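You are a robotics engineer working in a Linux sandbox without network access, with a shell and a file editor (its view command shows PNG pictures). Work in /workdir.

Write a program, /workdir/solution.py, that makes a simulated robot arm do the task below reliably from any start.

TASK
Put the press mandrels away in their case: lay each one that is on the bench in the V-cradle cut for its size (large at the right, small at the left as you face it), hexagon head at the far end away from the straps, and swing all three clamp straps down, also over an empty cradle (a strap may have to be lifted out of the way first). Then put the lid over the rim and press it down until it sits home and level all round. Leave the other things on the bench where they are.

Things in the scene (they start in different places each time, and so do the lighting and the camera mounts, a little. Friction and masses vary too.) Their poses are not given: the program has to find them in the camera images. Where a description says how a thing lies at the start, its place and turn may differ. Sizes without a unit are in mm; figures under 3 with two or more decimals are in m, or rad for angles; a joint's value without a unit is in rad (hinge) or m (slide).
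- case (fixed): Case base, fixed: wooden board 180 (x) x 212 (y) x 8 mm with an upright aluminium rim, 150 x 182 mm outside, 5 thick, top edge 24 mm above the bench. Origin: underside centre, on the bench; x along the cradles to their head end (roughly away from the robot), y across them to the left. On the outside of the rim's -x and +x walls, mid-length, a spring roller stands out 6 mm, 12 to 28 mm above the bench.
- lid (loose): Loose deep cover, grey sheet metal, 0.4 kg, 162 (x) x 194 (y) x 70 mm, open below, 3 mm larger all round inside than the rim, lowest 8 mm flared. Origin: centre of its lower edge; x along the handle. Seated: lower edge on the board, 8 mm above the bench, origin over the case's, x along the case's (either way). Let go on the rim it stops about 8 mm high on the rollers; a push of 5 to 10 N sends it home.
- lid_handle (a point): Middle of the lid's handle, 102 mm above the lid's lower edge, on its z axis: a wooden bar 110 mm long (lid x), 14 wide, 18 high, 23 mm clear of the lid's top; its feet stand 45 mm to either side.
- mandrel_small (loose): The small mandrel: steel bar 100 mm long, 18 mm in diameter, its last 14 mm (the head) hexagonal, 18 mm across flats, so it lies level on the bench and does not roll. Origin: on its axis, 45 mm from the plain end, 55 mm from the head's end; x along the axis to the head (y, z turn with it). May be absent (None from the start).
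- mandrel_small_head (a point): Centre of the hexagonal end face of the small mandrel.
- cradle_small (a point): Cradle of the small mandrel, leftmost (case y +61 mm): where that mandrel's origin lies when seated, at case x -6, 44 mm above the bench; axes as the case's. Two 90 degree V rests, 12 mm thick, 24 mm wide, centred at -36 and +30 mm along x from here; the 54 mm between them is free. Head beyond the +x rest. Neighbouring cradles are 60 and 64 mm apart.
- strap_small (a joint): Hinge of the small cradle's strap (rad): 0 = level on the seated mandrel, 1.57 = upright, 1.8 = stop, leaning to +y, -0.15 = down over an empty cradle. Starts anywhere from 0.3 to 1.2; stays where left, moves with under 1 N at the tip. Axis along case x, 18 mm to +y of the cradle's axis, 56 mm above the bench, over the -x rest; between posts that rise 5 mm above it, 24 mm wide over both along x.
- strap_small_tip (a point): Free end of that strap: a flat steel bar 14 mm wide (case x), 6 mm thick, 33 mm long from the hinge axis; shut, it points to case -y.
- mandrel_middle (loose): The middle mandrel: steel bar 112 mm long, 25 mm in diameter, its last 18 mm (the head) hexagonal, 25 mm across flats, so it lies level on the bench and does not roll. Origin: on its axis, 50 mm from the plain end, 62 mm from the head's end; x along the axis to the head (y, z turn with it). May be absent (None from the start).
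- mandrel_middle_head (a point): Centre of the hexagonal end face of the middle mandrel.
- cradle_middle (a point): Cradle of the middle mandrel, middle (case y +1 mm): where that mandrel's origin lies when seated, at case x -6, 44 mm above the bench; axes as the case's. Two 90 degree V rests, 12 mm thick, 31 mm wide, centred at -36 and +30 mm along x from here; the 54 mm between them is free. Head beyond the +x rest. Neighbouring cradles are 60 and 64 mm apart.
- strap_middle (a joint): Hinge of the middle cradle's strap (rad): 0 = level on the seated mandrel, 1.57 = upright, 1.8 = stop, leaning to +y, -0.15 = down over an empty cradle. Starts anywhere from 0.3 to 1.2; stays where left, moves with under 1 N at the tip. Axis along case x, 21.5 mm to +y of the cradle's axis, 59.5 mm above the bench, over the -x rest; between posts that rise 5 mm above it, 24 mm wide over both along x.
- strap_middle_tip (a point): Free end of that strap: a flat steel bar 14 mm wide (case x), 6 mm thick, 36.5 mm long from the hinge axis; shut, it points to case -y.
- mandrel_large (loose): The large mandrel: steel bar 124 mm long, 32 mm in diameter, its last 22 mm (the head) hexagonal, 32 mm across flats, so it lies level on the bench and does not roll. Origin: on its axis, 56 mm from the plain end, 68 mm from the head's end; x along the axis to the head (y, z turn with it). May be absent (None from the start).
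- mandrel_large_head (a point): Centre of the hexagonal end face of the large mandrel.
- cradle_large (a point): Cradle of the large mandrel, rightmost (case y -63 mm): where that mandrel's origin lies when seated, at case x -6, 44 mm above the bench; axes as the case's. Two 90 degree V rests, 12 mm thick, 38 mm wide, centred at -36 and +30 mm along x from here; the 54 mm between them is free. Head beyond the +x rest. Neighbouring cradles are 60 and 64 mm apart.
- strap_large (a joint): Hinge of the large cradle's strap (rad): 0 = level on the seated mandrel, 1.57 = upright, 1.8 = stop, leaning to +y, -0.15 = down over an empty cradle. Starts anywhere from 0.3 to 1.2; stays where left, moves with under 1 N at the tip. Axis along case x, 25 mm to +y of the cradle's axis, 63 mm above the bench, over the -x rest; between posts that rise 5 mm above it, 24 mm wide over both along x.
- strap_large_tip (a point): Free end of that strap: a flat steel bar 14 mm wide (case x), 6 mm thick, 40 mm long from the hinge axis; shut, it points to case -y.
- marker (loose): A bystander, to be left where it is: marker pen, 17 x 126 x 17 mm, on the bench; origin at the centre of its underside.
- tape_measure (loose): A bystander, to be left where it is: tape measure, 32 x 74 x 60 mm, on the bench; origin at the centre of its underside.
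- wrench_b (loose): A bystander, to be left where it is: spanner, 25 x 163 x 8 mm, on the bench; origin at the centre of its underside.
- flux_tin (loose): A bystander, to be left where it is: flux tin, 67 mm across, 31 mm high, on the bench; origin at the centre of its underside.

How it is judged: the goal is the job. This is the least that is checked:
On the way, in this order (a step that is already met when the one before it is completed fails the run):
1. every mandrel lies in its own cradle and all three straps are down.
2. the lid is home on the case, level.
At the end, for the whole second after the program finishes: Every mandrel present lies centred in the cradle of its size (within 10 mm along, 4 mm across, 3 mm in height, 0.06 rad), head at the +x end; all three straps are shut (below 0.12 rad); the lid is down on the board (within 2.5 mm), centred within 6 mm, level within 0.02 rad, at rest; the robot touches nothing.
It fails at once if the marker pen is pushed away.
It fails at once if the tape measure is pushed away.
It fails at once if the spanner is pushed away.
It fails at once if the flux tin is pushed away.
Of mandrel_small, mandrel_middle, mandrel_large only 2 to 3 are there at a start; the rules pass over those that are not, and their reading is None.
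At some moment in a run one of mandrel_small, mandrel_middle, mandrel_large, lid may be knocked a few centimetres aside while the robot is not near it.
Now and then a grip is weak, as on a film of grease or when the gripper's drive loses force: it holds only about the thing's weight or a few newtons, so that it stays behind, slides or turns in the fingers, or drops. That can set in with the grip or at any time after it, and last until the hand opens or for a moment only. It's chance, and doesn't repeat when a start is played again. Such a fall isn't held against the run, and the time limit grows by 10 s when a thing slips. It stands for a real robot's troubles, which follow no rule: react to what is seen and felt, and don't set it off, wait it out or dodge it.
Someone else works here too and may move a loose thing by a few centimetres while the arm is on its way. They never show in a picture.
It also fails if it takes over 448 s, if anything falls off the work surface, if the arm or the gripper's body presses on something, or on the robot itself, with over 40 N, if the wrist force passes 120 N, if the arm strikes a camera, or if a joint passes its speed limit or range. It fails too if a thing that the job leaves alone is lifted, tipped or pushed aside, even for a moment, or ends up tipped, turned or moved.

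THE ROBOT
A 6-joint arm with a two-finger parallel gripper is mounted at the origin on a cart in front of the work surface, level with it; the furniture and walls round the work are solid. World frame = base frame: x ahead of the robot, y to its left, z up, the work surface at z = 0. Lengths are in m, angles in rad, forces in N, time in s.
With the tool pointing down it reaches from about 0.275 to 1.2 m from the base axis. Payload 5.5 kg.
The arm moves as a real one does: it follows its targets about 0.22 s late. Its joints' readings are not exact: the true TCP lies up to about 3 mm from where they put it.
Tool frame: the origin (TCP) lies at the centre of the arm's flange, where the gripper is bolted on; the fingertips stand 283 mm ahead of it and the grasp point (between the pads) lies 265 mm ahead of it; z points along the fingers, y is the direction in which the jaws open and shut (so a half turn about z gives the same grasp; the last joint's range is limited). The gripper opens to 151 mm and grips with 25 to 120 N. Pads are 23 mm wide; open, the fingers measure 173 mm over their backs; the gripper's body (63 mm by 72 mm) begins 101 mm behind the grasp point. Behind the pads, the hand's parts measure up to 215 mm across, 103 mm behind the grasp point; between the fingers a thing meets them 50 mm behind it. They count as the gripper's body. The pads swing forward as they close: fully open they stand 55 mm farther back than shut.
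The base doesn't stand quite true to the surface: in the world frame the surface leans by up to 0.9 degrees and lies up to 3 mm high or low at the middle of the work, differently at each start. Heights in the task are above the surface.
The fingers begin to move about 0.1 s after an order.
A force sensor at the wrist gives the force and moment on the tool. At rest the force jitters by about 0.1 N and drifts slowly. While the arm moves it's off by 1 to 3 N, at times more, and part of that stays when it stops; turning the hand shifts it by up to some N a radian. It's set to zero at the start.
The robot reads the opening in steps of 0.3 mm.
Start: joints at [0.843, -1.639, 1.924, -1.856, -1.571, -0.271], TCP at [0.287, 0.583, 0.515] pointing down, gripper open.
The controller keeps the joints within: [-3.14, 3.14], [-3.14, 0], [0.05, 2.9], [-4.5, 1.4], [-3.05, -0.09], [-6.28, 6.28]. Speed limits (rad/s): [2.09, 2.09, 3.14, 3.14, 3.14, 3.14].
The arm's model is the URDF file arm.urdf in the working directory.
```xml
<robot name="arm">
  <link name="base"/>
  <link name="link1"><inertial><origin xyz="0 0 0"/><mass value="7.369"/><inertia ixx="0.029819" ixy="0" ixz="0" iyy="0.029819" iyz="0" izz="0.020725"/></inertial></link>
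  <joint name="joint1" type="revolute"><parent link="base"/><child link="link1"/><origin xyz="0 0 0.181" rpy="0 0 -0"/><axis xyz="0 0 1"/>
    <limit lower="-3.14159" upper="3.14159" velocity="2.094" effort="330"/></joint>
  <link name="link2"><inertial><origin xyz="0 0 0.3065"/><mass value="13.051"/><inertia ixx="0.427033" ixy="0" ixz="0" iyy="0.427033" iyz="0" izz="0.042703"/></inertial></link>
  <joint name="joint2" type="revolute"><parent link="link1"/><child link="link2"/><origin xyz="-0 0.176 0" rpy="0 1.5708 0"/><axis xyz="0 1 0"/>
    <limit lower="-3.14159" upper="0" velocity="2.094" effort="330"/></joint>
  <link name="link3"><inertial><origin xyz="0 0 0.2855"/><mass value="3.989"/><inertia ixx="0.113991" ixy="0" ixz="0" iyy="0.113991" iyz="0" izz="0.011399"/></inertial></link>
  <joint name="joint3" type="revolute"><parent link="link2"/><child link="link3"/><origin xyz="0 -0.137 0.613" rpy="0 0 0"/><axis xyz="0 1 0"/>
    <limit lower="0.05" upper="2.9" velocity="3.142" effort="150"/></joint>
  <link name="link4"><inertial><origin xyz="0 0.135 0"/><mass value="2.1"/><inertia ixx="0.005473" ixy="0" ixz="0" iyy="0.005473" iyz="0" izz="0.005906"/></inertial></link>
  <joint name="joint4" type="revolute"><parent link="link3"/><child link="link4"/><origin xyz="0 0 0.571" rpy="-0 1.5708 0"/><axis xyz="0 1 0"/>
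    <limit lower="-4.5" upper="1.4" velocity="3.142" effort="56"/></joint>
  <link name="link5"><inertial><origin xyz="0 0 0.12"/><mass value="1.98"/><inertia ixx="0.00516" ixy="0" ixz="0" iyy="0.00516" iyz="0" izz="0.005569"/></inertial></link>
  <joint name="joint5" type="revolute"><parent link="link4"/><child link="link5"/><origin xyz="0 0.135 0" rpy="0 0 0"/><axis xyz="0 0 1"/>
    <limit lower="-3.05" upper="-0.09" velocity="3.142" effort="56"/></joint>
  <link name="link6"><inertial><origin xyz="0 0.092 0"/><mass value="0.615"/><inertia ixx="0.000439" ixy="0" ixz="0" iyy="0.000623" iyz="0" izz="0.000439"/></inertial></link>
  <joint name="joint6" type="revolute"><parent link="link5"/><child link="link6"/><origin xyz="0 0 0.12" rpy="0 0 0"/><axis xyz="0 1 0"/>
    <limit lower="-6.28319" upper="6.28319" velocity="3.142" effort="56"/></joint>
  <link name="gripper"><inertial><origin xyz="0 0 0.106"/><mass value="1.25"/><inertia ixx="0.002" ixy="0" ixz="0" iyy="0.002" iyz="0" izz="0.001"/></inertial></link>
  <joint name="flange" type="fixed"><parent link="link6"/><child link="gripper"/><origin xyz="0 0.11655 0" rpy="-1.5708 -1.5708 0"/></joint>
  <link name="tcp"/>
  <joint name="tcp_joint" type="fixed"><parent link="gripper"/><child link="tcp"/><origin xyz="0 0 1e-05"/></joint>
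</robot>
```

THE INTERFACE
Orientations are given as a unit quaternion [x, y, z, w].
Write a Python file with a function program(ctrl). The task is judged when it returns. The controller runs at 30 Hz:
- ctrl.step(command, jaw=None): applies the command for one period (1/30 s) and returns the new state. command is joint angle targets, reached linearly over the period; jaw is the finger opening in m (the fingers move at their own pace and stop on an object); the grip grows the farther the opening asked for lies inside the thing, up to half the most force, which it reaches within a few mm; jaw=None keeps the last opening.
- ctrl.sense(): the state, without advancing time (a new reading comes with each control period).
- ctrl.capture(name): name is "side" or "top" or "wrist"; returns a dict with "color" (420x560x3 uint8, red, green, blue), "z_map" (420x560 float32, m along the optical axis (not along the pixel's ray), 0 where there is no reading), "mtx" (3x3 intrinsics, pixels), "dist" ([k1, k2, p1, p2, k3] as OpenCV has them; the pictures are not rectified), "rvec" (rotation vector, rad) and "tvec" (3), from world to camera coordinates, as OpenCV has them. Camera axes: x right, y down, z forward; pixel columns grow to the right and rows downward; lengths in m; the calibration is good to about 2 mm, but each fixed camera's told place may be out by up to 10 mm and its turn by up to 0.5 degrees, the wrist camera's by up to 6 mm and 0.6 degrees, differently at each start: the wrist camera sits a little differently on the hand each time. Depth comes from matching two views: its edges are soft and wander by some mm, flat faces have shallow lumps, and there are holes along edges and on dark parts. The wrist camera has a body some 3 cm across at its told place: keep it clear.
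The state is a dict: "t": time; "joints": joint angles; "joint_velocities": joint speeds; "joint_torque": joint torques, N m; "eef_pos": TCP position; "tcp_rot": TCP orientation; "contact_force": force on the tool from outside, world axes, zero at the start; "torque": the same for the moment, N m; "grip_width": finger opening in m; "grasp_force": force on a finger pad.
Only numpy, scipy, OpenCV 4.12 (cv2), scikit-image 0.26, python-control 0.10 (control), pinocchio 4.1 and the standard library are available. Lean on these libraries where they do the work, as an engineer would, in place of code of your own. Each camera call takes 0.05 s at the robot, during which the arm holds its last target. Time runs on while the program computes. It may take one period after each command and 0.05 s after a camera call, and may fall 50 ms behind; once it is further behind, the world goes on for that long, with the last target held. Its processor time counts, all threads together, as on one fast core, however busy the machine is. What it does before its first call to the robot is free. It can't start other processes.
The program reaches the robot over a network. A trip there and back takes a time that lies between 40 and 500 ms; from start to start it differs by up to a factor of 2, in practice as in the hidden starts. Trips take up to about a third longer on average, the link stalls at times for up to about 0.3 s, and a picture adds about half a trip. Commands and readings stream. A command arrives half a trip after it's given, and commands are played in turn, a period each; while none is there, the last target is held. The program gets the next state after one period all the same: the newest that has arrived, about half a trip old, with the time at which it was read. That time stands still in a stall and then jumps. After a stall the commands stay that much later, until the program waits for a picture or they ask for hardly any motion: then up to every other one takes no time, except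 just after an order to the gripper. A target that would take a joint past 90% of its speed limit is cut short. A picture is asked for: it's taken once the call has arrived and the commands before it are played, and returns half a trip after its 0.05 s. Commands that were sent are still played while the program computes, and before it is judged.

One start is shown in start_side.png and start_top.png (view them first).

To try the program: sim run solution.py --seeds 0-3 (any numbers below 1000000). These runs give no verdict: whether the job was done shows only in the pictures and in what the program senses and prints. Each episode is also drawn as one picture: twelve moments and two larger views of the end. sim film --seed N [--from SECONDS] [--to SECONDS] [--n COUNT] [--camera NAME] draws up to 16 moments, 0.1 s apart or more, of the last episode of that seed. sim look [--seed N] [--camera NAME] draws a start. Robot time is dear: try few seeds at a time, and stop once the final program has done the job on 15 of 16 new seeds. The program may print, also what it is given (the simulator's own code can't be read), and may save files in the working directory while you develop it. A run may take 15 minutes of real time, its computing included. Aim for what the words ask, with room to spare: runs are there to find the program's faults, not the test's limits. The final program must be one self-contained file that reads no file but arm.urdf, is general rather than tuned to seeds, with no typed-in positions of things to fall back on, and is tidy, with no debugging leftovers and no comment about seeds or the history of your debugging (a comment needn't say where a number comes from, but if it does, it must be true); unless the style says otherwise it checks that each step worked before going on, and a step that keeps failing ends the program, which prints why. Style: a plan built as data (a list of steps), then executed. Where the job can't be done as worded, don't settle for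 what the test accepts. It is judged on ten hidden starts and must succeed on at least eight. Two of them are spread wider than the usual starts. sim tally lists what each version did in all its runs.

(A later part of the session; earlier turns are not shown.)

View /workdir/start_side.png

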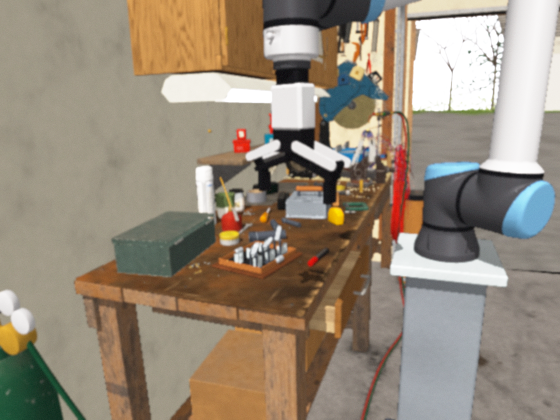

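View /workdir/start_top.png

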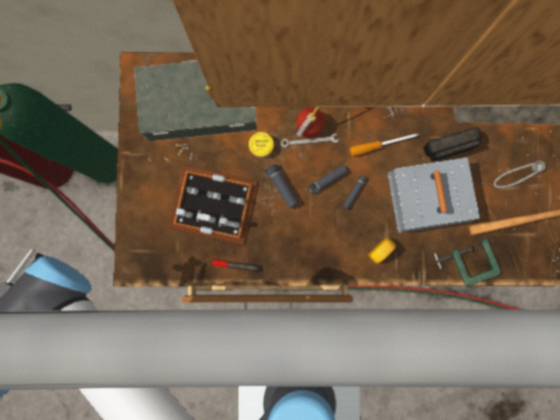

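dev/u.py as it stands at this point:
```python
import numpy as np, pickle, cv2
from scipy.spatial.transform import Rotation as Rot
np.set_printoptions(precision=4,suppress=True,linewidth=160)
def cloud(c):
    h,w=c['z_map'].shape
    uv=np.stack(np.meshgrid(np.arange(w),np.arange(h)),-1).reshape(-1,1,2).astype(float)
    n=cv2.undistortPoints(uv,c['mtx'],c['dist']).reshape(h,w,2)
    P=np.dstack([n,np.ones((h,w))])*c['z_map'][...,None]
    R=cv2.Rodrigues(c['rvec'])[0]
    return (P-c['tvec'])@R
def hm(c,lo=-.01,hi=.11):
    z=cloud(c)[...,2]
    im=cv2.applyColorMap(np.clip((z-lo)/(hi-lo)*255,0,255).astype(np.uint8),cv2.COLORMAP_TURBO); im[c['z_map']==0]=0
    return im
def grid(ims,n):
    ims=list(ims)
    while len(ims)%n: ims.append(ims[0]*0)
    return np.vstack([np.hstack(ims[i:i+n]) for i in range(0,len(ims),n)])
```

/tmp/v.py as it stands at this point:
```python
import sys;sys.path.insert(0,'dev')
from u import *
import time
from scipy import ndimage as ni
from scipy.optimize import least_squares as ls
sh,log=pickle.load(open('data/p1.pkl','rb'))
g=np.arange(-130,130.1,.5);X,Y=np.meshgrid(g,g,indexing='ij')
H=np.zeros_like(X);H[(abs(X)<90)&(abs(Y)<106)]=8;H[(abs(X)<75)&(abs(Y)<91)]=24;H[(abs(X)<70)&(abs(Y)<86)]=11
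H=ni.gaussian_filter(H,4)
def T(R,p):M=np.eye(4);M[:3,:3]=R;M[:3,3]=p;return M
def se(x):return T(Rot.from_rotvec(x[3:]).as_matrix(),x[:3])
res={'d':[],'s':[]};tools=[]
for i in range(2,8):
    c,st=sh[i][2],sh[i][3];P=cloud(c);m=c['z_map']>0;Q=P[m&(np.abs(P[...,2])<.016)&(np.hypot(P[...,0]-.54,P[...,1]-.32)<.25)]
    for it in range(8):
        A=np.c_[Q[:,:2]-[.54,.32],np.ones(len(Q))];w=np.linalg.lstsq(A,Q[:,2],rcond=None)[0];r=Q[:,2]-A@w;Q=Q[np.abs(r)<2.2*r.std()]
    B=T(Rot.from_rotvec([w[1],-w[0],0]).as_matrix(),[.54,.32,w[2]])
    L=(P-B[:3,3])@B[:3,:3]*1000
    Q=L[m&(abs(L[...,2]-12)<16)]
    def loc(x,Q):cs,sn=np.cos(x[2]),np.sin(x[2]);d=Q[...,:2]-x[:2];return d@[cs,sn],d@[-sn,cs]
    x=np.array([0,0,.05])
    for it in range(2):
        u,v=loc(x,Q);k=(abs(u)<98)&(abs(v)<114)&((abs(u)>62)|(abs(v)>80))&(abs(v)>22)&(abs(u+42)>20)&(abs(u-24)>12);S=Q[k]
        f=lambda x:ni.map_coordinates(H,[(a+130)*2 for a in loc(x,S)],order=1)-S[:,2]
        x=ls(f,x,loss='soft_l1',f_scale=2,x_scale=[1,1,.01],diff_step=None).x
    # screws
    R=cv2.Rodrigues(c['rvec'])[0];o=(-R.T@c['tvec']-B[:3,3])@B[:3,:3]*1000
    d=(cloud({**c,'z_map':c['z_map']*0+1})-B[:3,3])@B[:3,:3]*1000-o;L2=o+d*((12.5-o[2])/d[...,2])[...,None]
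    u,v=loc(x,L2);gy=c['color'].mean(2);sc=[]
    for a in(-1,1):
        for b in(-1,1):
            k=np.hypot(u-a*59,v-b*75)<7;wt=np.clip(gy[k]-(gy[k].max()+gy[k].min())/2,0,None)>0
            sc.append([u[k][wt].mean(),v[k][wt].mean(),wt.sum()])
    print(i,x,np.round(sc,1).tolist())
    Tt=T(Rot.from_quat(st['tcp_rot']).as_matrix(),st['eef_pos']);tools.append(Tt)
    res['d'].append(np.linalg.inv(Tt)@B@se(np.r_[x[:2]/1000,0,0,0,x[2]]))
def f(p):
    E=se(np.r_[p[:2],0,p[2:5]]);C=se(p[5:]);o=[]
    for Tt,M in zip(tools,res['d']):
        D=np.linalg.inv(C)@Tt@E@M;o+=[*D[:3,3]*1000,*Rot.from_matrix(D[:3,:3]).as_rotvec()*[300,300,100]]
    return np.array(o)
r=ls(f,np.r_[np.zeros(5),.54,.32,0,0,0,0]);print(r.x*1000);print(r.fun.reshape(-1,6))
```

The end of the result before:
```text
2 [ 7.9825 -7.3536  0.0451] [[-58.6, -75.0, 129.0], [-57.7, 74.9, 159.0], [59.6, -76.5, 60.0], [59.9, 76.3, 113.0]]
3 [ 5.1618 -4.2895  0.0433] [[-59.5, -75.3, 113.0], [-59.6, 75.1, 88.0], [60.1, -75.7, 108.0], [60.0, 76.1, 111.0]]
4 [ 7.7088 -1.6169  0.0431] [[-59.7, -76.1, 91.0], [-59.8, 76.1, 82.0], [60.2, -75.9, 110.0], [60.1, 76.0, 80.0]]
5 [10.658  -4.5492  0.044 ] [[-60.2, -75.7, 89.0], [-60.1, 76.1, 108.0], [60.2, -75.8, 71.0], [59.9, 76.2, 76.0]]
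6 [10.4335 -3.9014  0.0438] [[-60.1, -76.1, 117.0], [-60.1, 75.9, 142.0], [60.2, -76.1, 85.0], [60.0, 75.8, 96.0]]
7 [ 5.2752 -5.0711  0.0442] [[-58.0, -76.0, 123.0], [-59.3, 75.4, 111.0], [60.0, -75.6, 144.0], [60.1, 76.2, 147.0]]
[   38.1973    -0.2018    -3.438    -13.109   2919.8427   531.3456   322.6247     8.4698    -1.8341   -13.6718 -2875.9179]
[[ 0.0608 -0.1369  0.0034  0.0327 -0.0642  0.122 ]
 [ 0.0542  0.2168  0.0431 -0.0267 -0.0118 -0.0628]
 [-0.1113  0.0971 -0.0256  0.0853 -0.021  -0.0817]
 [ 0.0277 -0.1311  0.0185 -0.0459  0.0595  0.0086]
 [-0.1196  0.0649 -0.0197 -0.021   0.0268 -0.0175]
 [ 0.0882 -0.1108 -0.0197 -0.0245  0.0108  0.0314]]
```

```bash
cd /workdir; cat dev/base.py > dev/p2.py; cat >> dev/p2.py <<'E'
def program(ctrl):
    a=A(ctrl)
    cy=.044;C=np.array([.5479,.3156,.0084]);Rz=Rot.from_rotvec([0,0,cy]).as_matrix()
    dz=0
    def W(x,y,z): return C+Rz@np.array([x,y,z+.009*y])/1000+[0,0,.283+dz]
    def F(t=.3):
        f=[]
        for i in range(int(t*30)):a.step();f.append(a.s['contact_force'])
        return np.mean(f,0)
    a.step(0.)
    Y=cy+np.pi/2
    a.go(W(72.5,55,120),Y);a.go(W(72.5,55,31),Y);f0=F()
    hit=None
    for z in np.arange(30.5,10,-.5):
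        a.go(W(72.5,55,z));f=F(.2)-f0;print('touch',z,f,(a.s['eef_pos']-a.p)*1000)
        if f[2]>1 and hit is None:hit=z
        if f[2]>25:break
    dz=(hit+.3-24)/1000
    a.go(W(72.5,55,120));a.step(.03)
    for (hy,hz,L,th,press) in [(79,56,33,.41,.013),(22.5,59.5,36.5,.39,.011)]:
        def P(t):r=L-4;return W(-42,hy-r*np.cos(t)-2,hz+r*np.sin(t)-8)
        p=P(th);a.go(p+[0,0,.05]);a.shot('pre');a.go(p,v=.06);f0=F();a.wait(.8,.018)
        for j in np.arange(.016,press-.0001,-.0005):
            a.wait(.6,j);print('pinch',round(j,4),a.s['grip_width'],a.s['grasp_force'],F(.15)-f0)
        a.shot('pinch')
        for i in range(1,91):
            u=i/90;t=th+(1.65-th)*u*u*(3-2*u);a.p=P(t);a.q=ik(pin.SE3(down(Y),a.p),a.q);a.step()
            if i%9==0:print('arc',round(t,2),a.s['contact_force']-f0,a.s['grasp_force'],a.s['grip_width'])
        a.wait(1);print(F()-f0);a.wait(.8,.03);a.go(a.p+[0,0,.04]);a.shot('post')
    a.wait(.5,0.)
    a.go(W(-42,79+26,120));a.go(W(-42,79+26,70),v=.1);f0=F();n=len(a.log);a.go(W(-42,79-25,70),v=.05)
    print('sweep',np.abs([l[2]['contact_force']-f0 for l in a.log[n:]]).max(0))
    f0=F()
    for z in np.arange(62,52,-.7):
        a.go(W(-42,79-25,z));f=F(.2)-f0;print('shut',z,f)
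        if f[2]>12:break
    a.go(W(-42,54,120));a.wait(1,.15);a.go(W(-42,0,100));a.shot('end')
    a.save('data/p2.pkl')
E
time sim run dev/p2.py --seeds 0
```

```text
seed 0: ran (102.46 s, 0.05 s of it while the program computed)
  peaks (forces smoothed over 0.04 s; joint_speed as a share of its limit): {'wrist_N': 38.66, 'joint_speed': 0.24}; upsets: ['mandrel_small knocked at 49.4 s']
  printed:
    touch 30.5 [0.0555 0.0322 0.0105] [-0.0009 -0.0017  0.0191]
    touch 30.0 [-0.0967  0.0502 -0.0364] [-0.0012 -0.0008  0.016 ]
    touch 29.5 [0.1034 0.1228 0.0244] [0.0005 0.0003 0.0157]
    touch 29.0 [ 0.0105 -0.0417  0.0782] [-0.001   0.0007  0.0137]
    touch 28.5 [-0.0129  0.0217  0.1722] [-0.0012  0.0003  0.0152]
    touch 28.0 [-0.0428 -0.0171  0.0739] [-0.0009  0.0006  0.0124]
    touch 27.5 [-0.0211  0.083   0.0652] [ 0.0014 -0.0014  0.0136]
    touch 27.0 [-0.0106  0.0511 -0.022 ] [ 0.0006 -0.0023  0.0192]
    touch 26.5 [-0.0979  0.006   0.0778] [-0.0017  0.0006  0.0138]
    touch 26.0 [-0.085  -0.1367 -0.0048] [ 0.0001 -0.0008  0.0118]
    touch 25.5 [0.0113 0.0297 0.1411] [-0.001  -0.0016  0.0156]
    touch 25.0 [-0.0791 -0.0751 -0.1298] [-0.0007  0.001   0.0122]
    touch 24.5 [ 0.0115 -0.1011 -0.0106] [-0.0009 -0.0003  0.0154]
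    touch 24.0 [0.077  0.0967 0.0616] [ 0.0007 -0.001   0.0142]
    touch 23.5 [0.1278 0.0089 0.0963] [-0.0005 -0.0002  0.0175]
    touch 23.0 [0.1963 0.067  0.0049] [-0.0002  0.0006  0.0148]
    touch 22.5 [0.0738 0.2244 0.0305] [-0.0005 -0.0008  0.016 ]
    touch 22.0 [-2.7199 -1.1203  6.2001] [0.0292 0.0144 0.2884]
    touch 21.5 [-7.038  -3.2713 15.0036] [0.0452 0.0312 0.6605]
    touch 21.0 [-11.708   -5.3303  24.3044] [0.0507 0.0477 1.0477]
    touch 20.5 [-16.5067  -7.457   34.01  ] [0.0528 0.0648 1.4393]
    pinch 0.016 0.016042999999999998 0.0 [-0.0375 -0.0257 -0.0928]
    pinch 0.0155 0.015517 0.0 [ 0.0958  0.0062 -0.0988]
    pinch 0.015 0.014990999999999999 0.0 [-0.0405 -0.0731  0.0113]
    pinch 0.0145 0.014465 0.18431040924042463 [-0.2799 -0.0032  0.2534]
    pinch 0.014 0.013939 0.7962400373071432 [-1.486  -0.6284  0.8945]
    pinch 0.0135 0.013676 4.342533610761166 [-1.8772 -0.9506  1.1448]
    pinch 0.013 0.01315 8.61977493390441 [-1.9789 -1.1923  1.5801]
    arc 0.44 [-2.1694 -1.3606  1.3726] 8.61986730247736 0.01315
    arc 0.54 [-1.1556 -1.0928  0.0127] 8.50350983440876 0.01315
    arc 0.68 [ 0.1285 -0.8865 -3.1971] 8.28319190070033 0.01315
    arc 0.85 [ 0.0895 -0.4491 -3.8339] 8.262908924371004 0.01315
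    arc 1.03 [ 0.9067  1.4617 -5.5351] 8.114673234522343 0.01315
    arc 1.21 [ 1.9907  2.2416 -8.4071] 7.863395567983389 0.01315
    arc 1.38 [  2.7805   2.0878 -10.5819] 7.554866038262844 0.01315
    arc 1.52 [  3.5281   0.2954 -11.2487] 7.329601775854826 0.01315
    arc 1.62 [  3.9275  -1.6137 -11.5379] 7.081607636064291 0.01315
    arc 1.65 [  3.9282  -2.7845 -11.2999] 6.921237073838711 0.01315
    [  0.6287 -15.2495  -1.7384]
    pinch 0.016 0.016042999999999998 0.0 [-0.0142  0.0483  0.06  ]
    pinch 0.0155 0.015517 0.0 [-0.0222  0.0925 -0.0158]
    pinch 0.015 0.014990999999999999 0.0 [ 0.0137  0.0527 -0.111 ]
    pinch 0.0145 0.014465 0.0 [0.0296 0.0174 0.039 ]
    pinch 0.014 0.013939 0.3420499339699745 [-0.5988 -0.2178  0.3747]
    pinch 0.0135 0.013676 4.231216935440898 [-0.742  -0.317   0.6747]
    pinch 0.013 0.01315 8.410288877785206 [-0.9665 -0.6509  0.9364]
    pinch 0.0125 0.012887 12.559530325233936 [-0.9993 -0.8141  1.169 ]
    pinch 0.012 0.012624 16.663041673600674 [-1.2129 -1.0299  1.5278]
    pinch 0.0115 0.012098 20.71674272418022 [-1.248  -1.2661  1.6463]
    pinch 0.011 0.011835 24.717472717165947 [-1.207  -1.4834  1.7832]
    arc 0.43 [-1.4468 -1.383   1.8432] 24.71968710422516 0.011835
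    arc 0.52 [-0.8497 -1.372   0.8679] 24.60524708032608 0.011835
    arc 0.66 [ 0.3461 -1.4477 -1.98  ] 24.39226269721985 0.011835
    arc 0.83 [ 1.9945 -3.0496 -5.9755] 24.074953123927116 0.011835
    arc 1.02 [ 1.4331 -3.9713 -5.4554] 24.143056869506836 0.011835
    arc 1.21 [ 1.8565 -3.181  -5.9391] 24.020632356405258 0.011835
    arc 1.38 [ 3.717  -1.6957 -8.9104] 23.611695170402527 0.011571999999999999
    arc 1.52 [  5.6807  -0.7448 -14.0752] 23.020788207650185 0.011571999999999999
    arc 1.61 [  8.0603  -2.1023 -19.7537] 22.26405881345272 0.011571999999999999
    arc 1.65 [  9.2655  -4.871  -21.9472] 21.923032701015472 0.011571999999999999
    [ 10.3317  -8.196  -23.4365]
    sweep [0.4105 1.5375 1.2979]
    shut 62.0 [ 0.0105 -0.6128  0.1125]
    shut 61.3 [ 0.1691 -0.6173  0.098 ]
    shut 60.599999999999994 [ 0.1812 -0.7596  0.0488]
    shut 59.89999999999999 [ 0.1724 -0.6445 -0.0524]
    shut 59.19999999999999 [ 0.1633 -0.8699 -0.1328]
    shut 58.499999999999986 [-0.0306 -1.3187  0.5711]
    shut 57.79999999999998 [ 0.0175 -1.4045  0.4828]
    shut 57.09999999999998 [-0.0191 -1.4962  0.4639]
    shut 56.39999999999998 [-2.1859 -2.97    5.9688]
    shut 55.699999999999974 [-6.7199 -5.5021 16.3099]
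seed 0 drawn, picture: /workdir/pics/film_3_0.png
1 run

real	3m8.913s
user	0m0.040s
sys	0m0.004s
```

```bash
cd /workdir; cat > /tmp/v.py <<'E'
import sys;sys.path.insert(0,'dev')
from u import *
sh,log=pickle.load(open('data/p2.pkl','rb'))
cv2.imwrite('/tmp/a.png',grid([s[2]['color'][...,::-1] for s in sh]+[hm(sh[-1][2],0,.12)],3))
E
python3 /tmp/v.py
```

View /tmp/a.png

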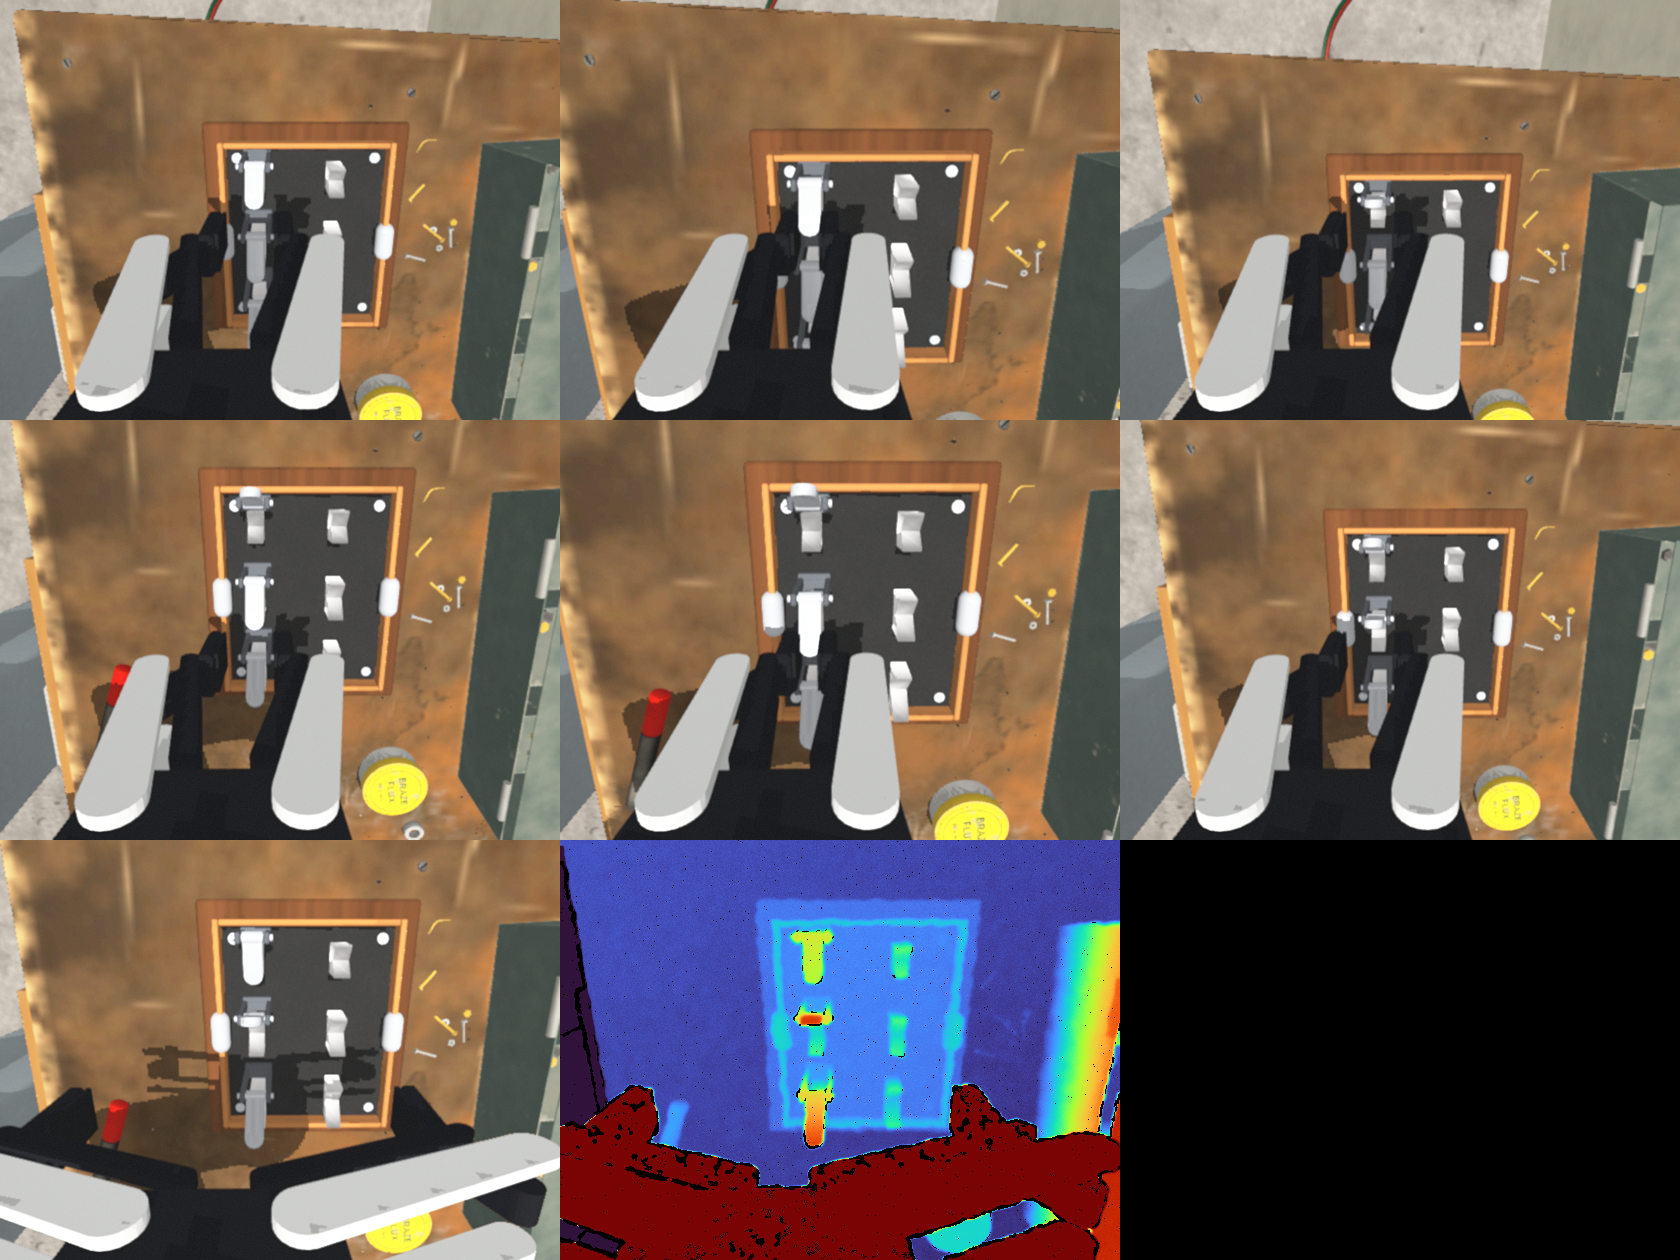

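```bash
cd /workdir; cat > solution.py <<'E'
"""Stow the press mandrels in their case, shut the straps and press the lid home.

The plan is a list of steps built from what the cameras have seen. Every step checks its own
result. After a setback the robot takes stock and builds the plan anew; a step that keeps
failing ends the program.

Poses are given in the bench frame (the base frame, levelled with the bench top). A hand pose
is the tool frame moved forward to the tips of the shut fingers.
"""
from collections import Counter
from functools import cached_property
from itertools import product
from typing import Callable, NamedTuple

import cv2
import numpy as np
import pinocchio as pin
from scipy import ndimage
from scipy.optimize import least_squares
from scipy.sparse.csgraph import connected_components
from scipy.spatial import cKDTree
from scipy.stats import siegelslopes

MM = 1e-3
RATE = 30
UP = np.array([0.0, 0.0, 1.0])
RNG = np.random.default_rng(0)


class Size(NamedTuple):
    """A mandrel with its cradle and strap."""
    name: str
    radius: float
    plain_end: float    # distance from the mandrel's origin
    head_end: float     # distance from the mandrel's origin
    head: float         # length of the hexagon
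    cradle_y: float     # case frame
    hinge_y: float      # case frame
    hinge_z: float
    strap: float        # length from the hinge


SIZES = (  # left to right: in this order no strap is in the way of the next one
    Size("small", *MM * np.array([9, 45, 55, 14, 61, 79, 56, 33])),
    Size("middle", *MM * np.array([12.5, 50, 62, 18, 1, 22.5, 59.5, 36.5])),
    Size("large", *MM * np.array([16, 56, 68, 22, -63, -38, 63, 40])),
)

# The case, in its own frame
BOARD_HALF, BOARD_TOP = MM * np.array([90, 106]), 8 * MM
RIM_HALF, RIM_THICK, RIM_TOP = MM * np.array([75, 91]), 5 * MM, 24 * MM
LINING_TOP = 11 * MM
CRADLE_X, CRADLE_Z = -6 * MM, 44 * MM
STRAP_X, HEAD_REST_X = -42 * MM, 24 * MM
STRAP_WIDTH, STRAP_THICK = 14 * MM, 6 * MM
STRAP_OPEN, STRAP_SHUT = 1.52, 0.08

# The lid, in its own frame
LID_HALF, LID_TOP = MM * np.array([81, 97]), 70 * MM
HANDLE_Z, HANDLE_TOP, HANDLE_WIDTH = 102 * MM, 111 * MM, 14 * MM

# The hand
FINGERTIP = 283 * MM
FINGER_LINK = 80 * MM
PAD_HALF_WIDTH, PAD_THICK, PAD_MIDDLE = 11.5 * MM, 11 * MM, 18 * MM
JAWS_WIDE, JAW_SPEED = 150 * MM, 0.15
SQUEEZE = 12 * MM       # this far inside a thing, the order gives the full grip
WRIST_LEVER, WRIST_ROOM = 0.35, 0.07

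# Heights of the fingertips or of the carried thing, and other limits of motion
TRAVEL_HEIGHT, LID_VIEW_HEIGHT, SURVEY_HEIGHT = 0.135, 0.21, 0.27
MANDREL_CARRY, LID_CARRY = 0.14, 0.10
WORK_RADIUS = 0.75
FAST, CARRY, SLOW, TURN = 0.45, 0.3, 0.1, 1.9
BUMP_FORCE = 45.0
ATTEMPTS = 4


class Setback(Exception):
    """A step did not have the effect it should have."""


def require(condition, reason):
    if not condition:
        raise Setback(reason)


# ------------------------------------------------------------------------------ geometry

def pose(x=0.0, y=0.0, z=0.0, yaw=0.0, pitch=0.0, roll=0.0):
    return pin.SE3(pin.rpy.rpyToMatrix(roll, pitch, yaw), np.array([x, y, z], float))


FLIP = pose(roll=np.pi)     # turns an upright frame into a hand that points down at it


def into(frame, points):
    return (points - frame.translation) @ frame.rotation


def out_of(frame, points):
    return points @ frame.rotation.T + frame.translation


def heading(frame):
    return np.arctan2(frame.rotation[1, 0], frame.rotation[0, 0])


def slope(frame):
    return np.arccos(min(1.0, abs(frame.rotation[2, 2])))


def wrap(angle, period=2 * np.pi):
    return (angle + period / 2) % period - period / 2


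def raised(frame, by):
    return pose(z=by) * frame


def at_height(frame, z):
    return raised(frame, z - frame.translation[2])


def tipped_to(normal):
    """The smallest rotation that takes z to the normal."""
    return pin.Quaternion.FromTwoVectors(UP, np.asarray(normal, float)).matrix()


def along(origin, axis):
    """The frame with its x along the axis and its y level."""
    return pose(*origin, np.arctan2(axis[1], axis[0]), -np.arctan2(axis[2], np.hypot(*axis[:2])))


def cradle(size):
    return pose(CRADLE_X, size.cradle_y, CRADLE_Z)


def thinned(points, cell):
    """Indices of one point for each cube of this size."""
    cells = np.floor(points / cell).astype(np.int64)
    return np.unique(cells @ [1 << 40, 1 << 20, 1], return_index=True)[1]


def blobs(xy, cell):
    """Masks of the connected patches among these points, largest first."""
    if len(xy) == 0:
        return
    index = tuple(((xy - xy.min(0)) / cell).astype(int).T)
    grid = np.zeros([i.max() + 1 for i in index], bool)
    grid[index] = True
    labels = ndimage.label(grid, np.ones((3, 3)))[0][index]
    for label, _ in Counter(labels.tolist()).most_common():
        yield labels == label


def fit_plane(points, tolerance):
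    """A frame on the roughly level plane that holds most of the points."""
    require(len(points) > 200, "the surface looked for is not in view")
    sample = points[RNG.integers(len(points), size=4000)].astype(float)
    a, b, c = sample[RNG.integers(len(sample), size=(3, 100))]
    normals = np.cross(b - a, c - a)
    normals /= np.linalg.norm(normals, axis=1, keepdims=True) + 1e-12
    votes = (np.abs(sample @ normals.T - np.sum(a * normals, 1)) < tolerance).sum(0)
    best = np.argmax(votes * (np.abs(normals[:, 2]) > 0.6))
    centre, normal = a[best], normals[best]
    for _ in range(3):
        inliers = sample[np.abs((sample - centre) @ normal) < tolerance]
        centre, normal = inliers.mean(0), np.linalg.eigh(np.cov(inliers.T))[1][:, 0]
    return pin.SE3(tipped_to(normal * np.sign(normal[2])), centre)


def pad_retreat(opening):
    """How far the fingertips stand behind their shut place."""
    return FINGER_LINK - np.sqrt(FINGER_LINK ** 2 - (opening / 2) ** 2)


def lowest_tip(hand, opening):
    corners = [(x * PAD_HALF_WIDTH, y * (opening / 2 + PAD_THICK), -pad_retreat(opening))
               for x, y in product((-1, 1), repeat=2)]
    return out_of(hand, np.array(corners))[:, 2].min()


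def in_the_way(hand, opening, points, margin):
    """Whether the fingers would meet these points as they come in along the hand's axis."""
    x, y, z = into(hand, points).T
    x, y, behind = np.abs(x) - margin, np.abs(y) - opening / 2 - margin, -z - pad_retreat(opening)
    pads = (x < PAD_HALF_WIDTH) & (y < PAD_THICK) & (behind > -2 * MM)
    knuckles = (x < PAD_HALF_WIDTH) & (y < 22 * MM) & (behind > 36 * MM)
    links = (x < 20 * MM) & (y < 36 * MM) & (behind > 56 * MM)
    return np.count_nonzero(pads | knuckles | links) > 6


# ------------------------------------------------------------------------------ the arm

class Arm:
    """Straight-line and force-guarded motion of the hand, and its jaws."""

    def __init__(self, ctrl):
        self.ctrl = ctrl
        self.model = pin.buildModelFromUrdf("arm.urdf")
        self.data = self.model.createData()
        self.tcp = self.model.getFrameId("tcp")
        self.bench = pose()             # the bench frame in the base frame
        self.overhang = (np.inf, 0.0)   # front and left side of what hangs over the bench
        self.state = ctrl.sense()
        self.joints = np.array(self.state["joints"], float)
        self.opening = self.state["grip_width"]
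        self.jaw_steps = 0              # periods until the jaws are where they were sent
        self.carrying = False

    def hand_at(self, joints):
        pin.framesForwardKinematics(self.model, self.data, np.asarray(joints, float))
        return self.bench.actInv(self.data.oMf[self.tcp]) * pose(z=FINGERTIP)

    @property
    def target(self):
        return self.hand_at(self.joints)

    @property
    def hand(self):
        return self.hand_at(self.state["joints"])

    def leaned(self, hand):
        """The pose, leaned about the fingertips just enough to keep the wrist off the overhang."""
        front, left = self.overhang
        tip, back = hand.translation, -hand.rotation[:, 2]
        wrist = tip + WRIST_LEVER * back
        limit = front - WRIST_ROOM + max(0.0, wrist[1] - left - WRIST_ROOM / 2)
        if wrist[0] <= limit:
            return hand
        lean = np.arcsin(max(-0.5, (limit - tip[0]) / WRIST_LEVER)) - np.arcsin(back[0])
        return pin.SE3(pose(pitch=lean).rotation @ hand.rotation, tip)

    def step(self, hand=None):
        """One control period towards this hand pose, or holding the last one."""
        if hand is not None:
            self.joints = self._solve(self.leaned(hand))
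        self.state = self.ctrl.step(self.joints, self.opening)
        self.jaw_steps -= 1
        if self.carrying and self.state["grip_width"] < self.opening + 2.5 * MM:
            self.carrying = False
            raise Setback("it slipped out of the fingers")

    def _solve(self, hand):
        goal = self.bench * hand * pose(z=-FINGERTIP)
        joints = self.joints.copy()
        for _ in range(10):
            jacobian = pin.computeFrameJacobian(self.model, self.data, joints, self.tcp)
            error = pin.log6(pin.updateFramePlacement(self.model, self.data, self.tcp).actInv(goal))
            if np.abs(error.vector).max() < 1e-6:
                break
            joints += np.linalg.solve(jacobian, error.vector)
        room = np.minimum(joints - self.model.lowerPositionLimit,
                          self.model.upperPositionLimit - joints)
        require(room.min() > 0.03 and np.abs(joints - self.joints).max() < 0.15, "out of reach")
        return joints

    def hold(self, seconds):
        for _ in range(round(seconds * RATE)):
            self.step()

    def settle(self):
        """Wait until the readings show the arm at rest on its target; return the force there."""
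        for _ in range(3 * RATE):
            self.step()
            if (np.abs(self.state["joints"] - self.joints).max() < 2e-3
                    and np.abs(self.state["joint_velocities"]).max() < 5e-3):
                break
        forces = []
        for _ in range(4):
            self.step()
            forces.append(self.state["contact_force"])
        return np.mean(forces, 0)

    def follow(self, path, seconds):
        """Run path(u) from u = 0 to 1 with a smooth start and stop; back off from a bump."""
        start_force = np.linalg.norm(self.state["contact_force"])
        for u in np.linspace(0, 1, int(seconds * RATE) + 2)[1:]:
            self.step(path(u ** 3 * (10 - 15 * u + 6 * u ** 2)))
            if np.linalg.norm(self.state["contact_force"]) > max(BUMP_FORCE, start_force + 25):
                self.joints = np.array(self.state["joints"], float)
                self.hold(0.5)
                raise Setback("the hand bumped into something")

    def move(self, hand, speed=FAST):
        """Go there in a straight line; speed is the peak speed."""
        start, end = self._coordinates(self.target), self._coordinates(self.leaned(hand))
        nominal = self.joints[0] - self.joints[5]
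        start[3] = nominal + wrap(start[3] - nominal)
        end[3] = start[3] + wrap(end[3] - start[3])
        if abs(end[3]) > 4.5:       # stay well within the last joint's range
            end[3] = wrap(end[3])
        change = end - start
        distance, tilt = np.linalg.norm(change[:3]), np.linalg.norm(change[4:])
        if distance < 0.1 * MM and max(abs(change[3]), tilt) < 1e-3:
            return

        def path(u):
            x, y, z, yaw, tilt_x, tilt_y = start + u * change
            rotation = pin.exp3(np.array([tilt_x, tilt_y, 0.0])) @ (pose(yaw=yaw) * FLIP).rotation
            return pin.SE3(rotation, np.array([x, y, z]))

        seconds = 1.875 * max(distance / speed, abs(change[3]) / TURN, tilt / 0.5)
        self.follow(path, max(seconds, 2 * np.sqrt(distance), 0.25))

    @staticmethod
    def _coordinates(hand):
        tilt = tipped_to(-hand.rotation[:, 2])
        level = tilt.T @ hand.rotation
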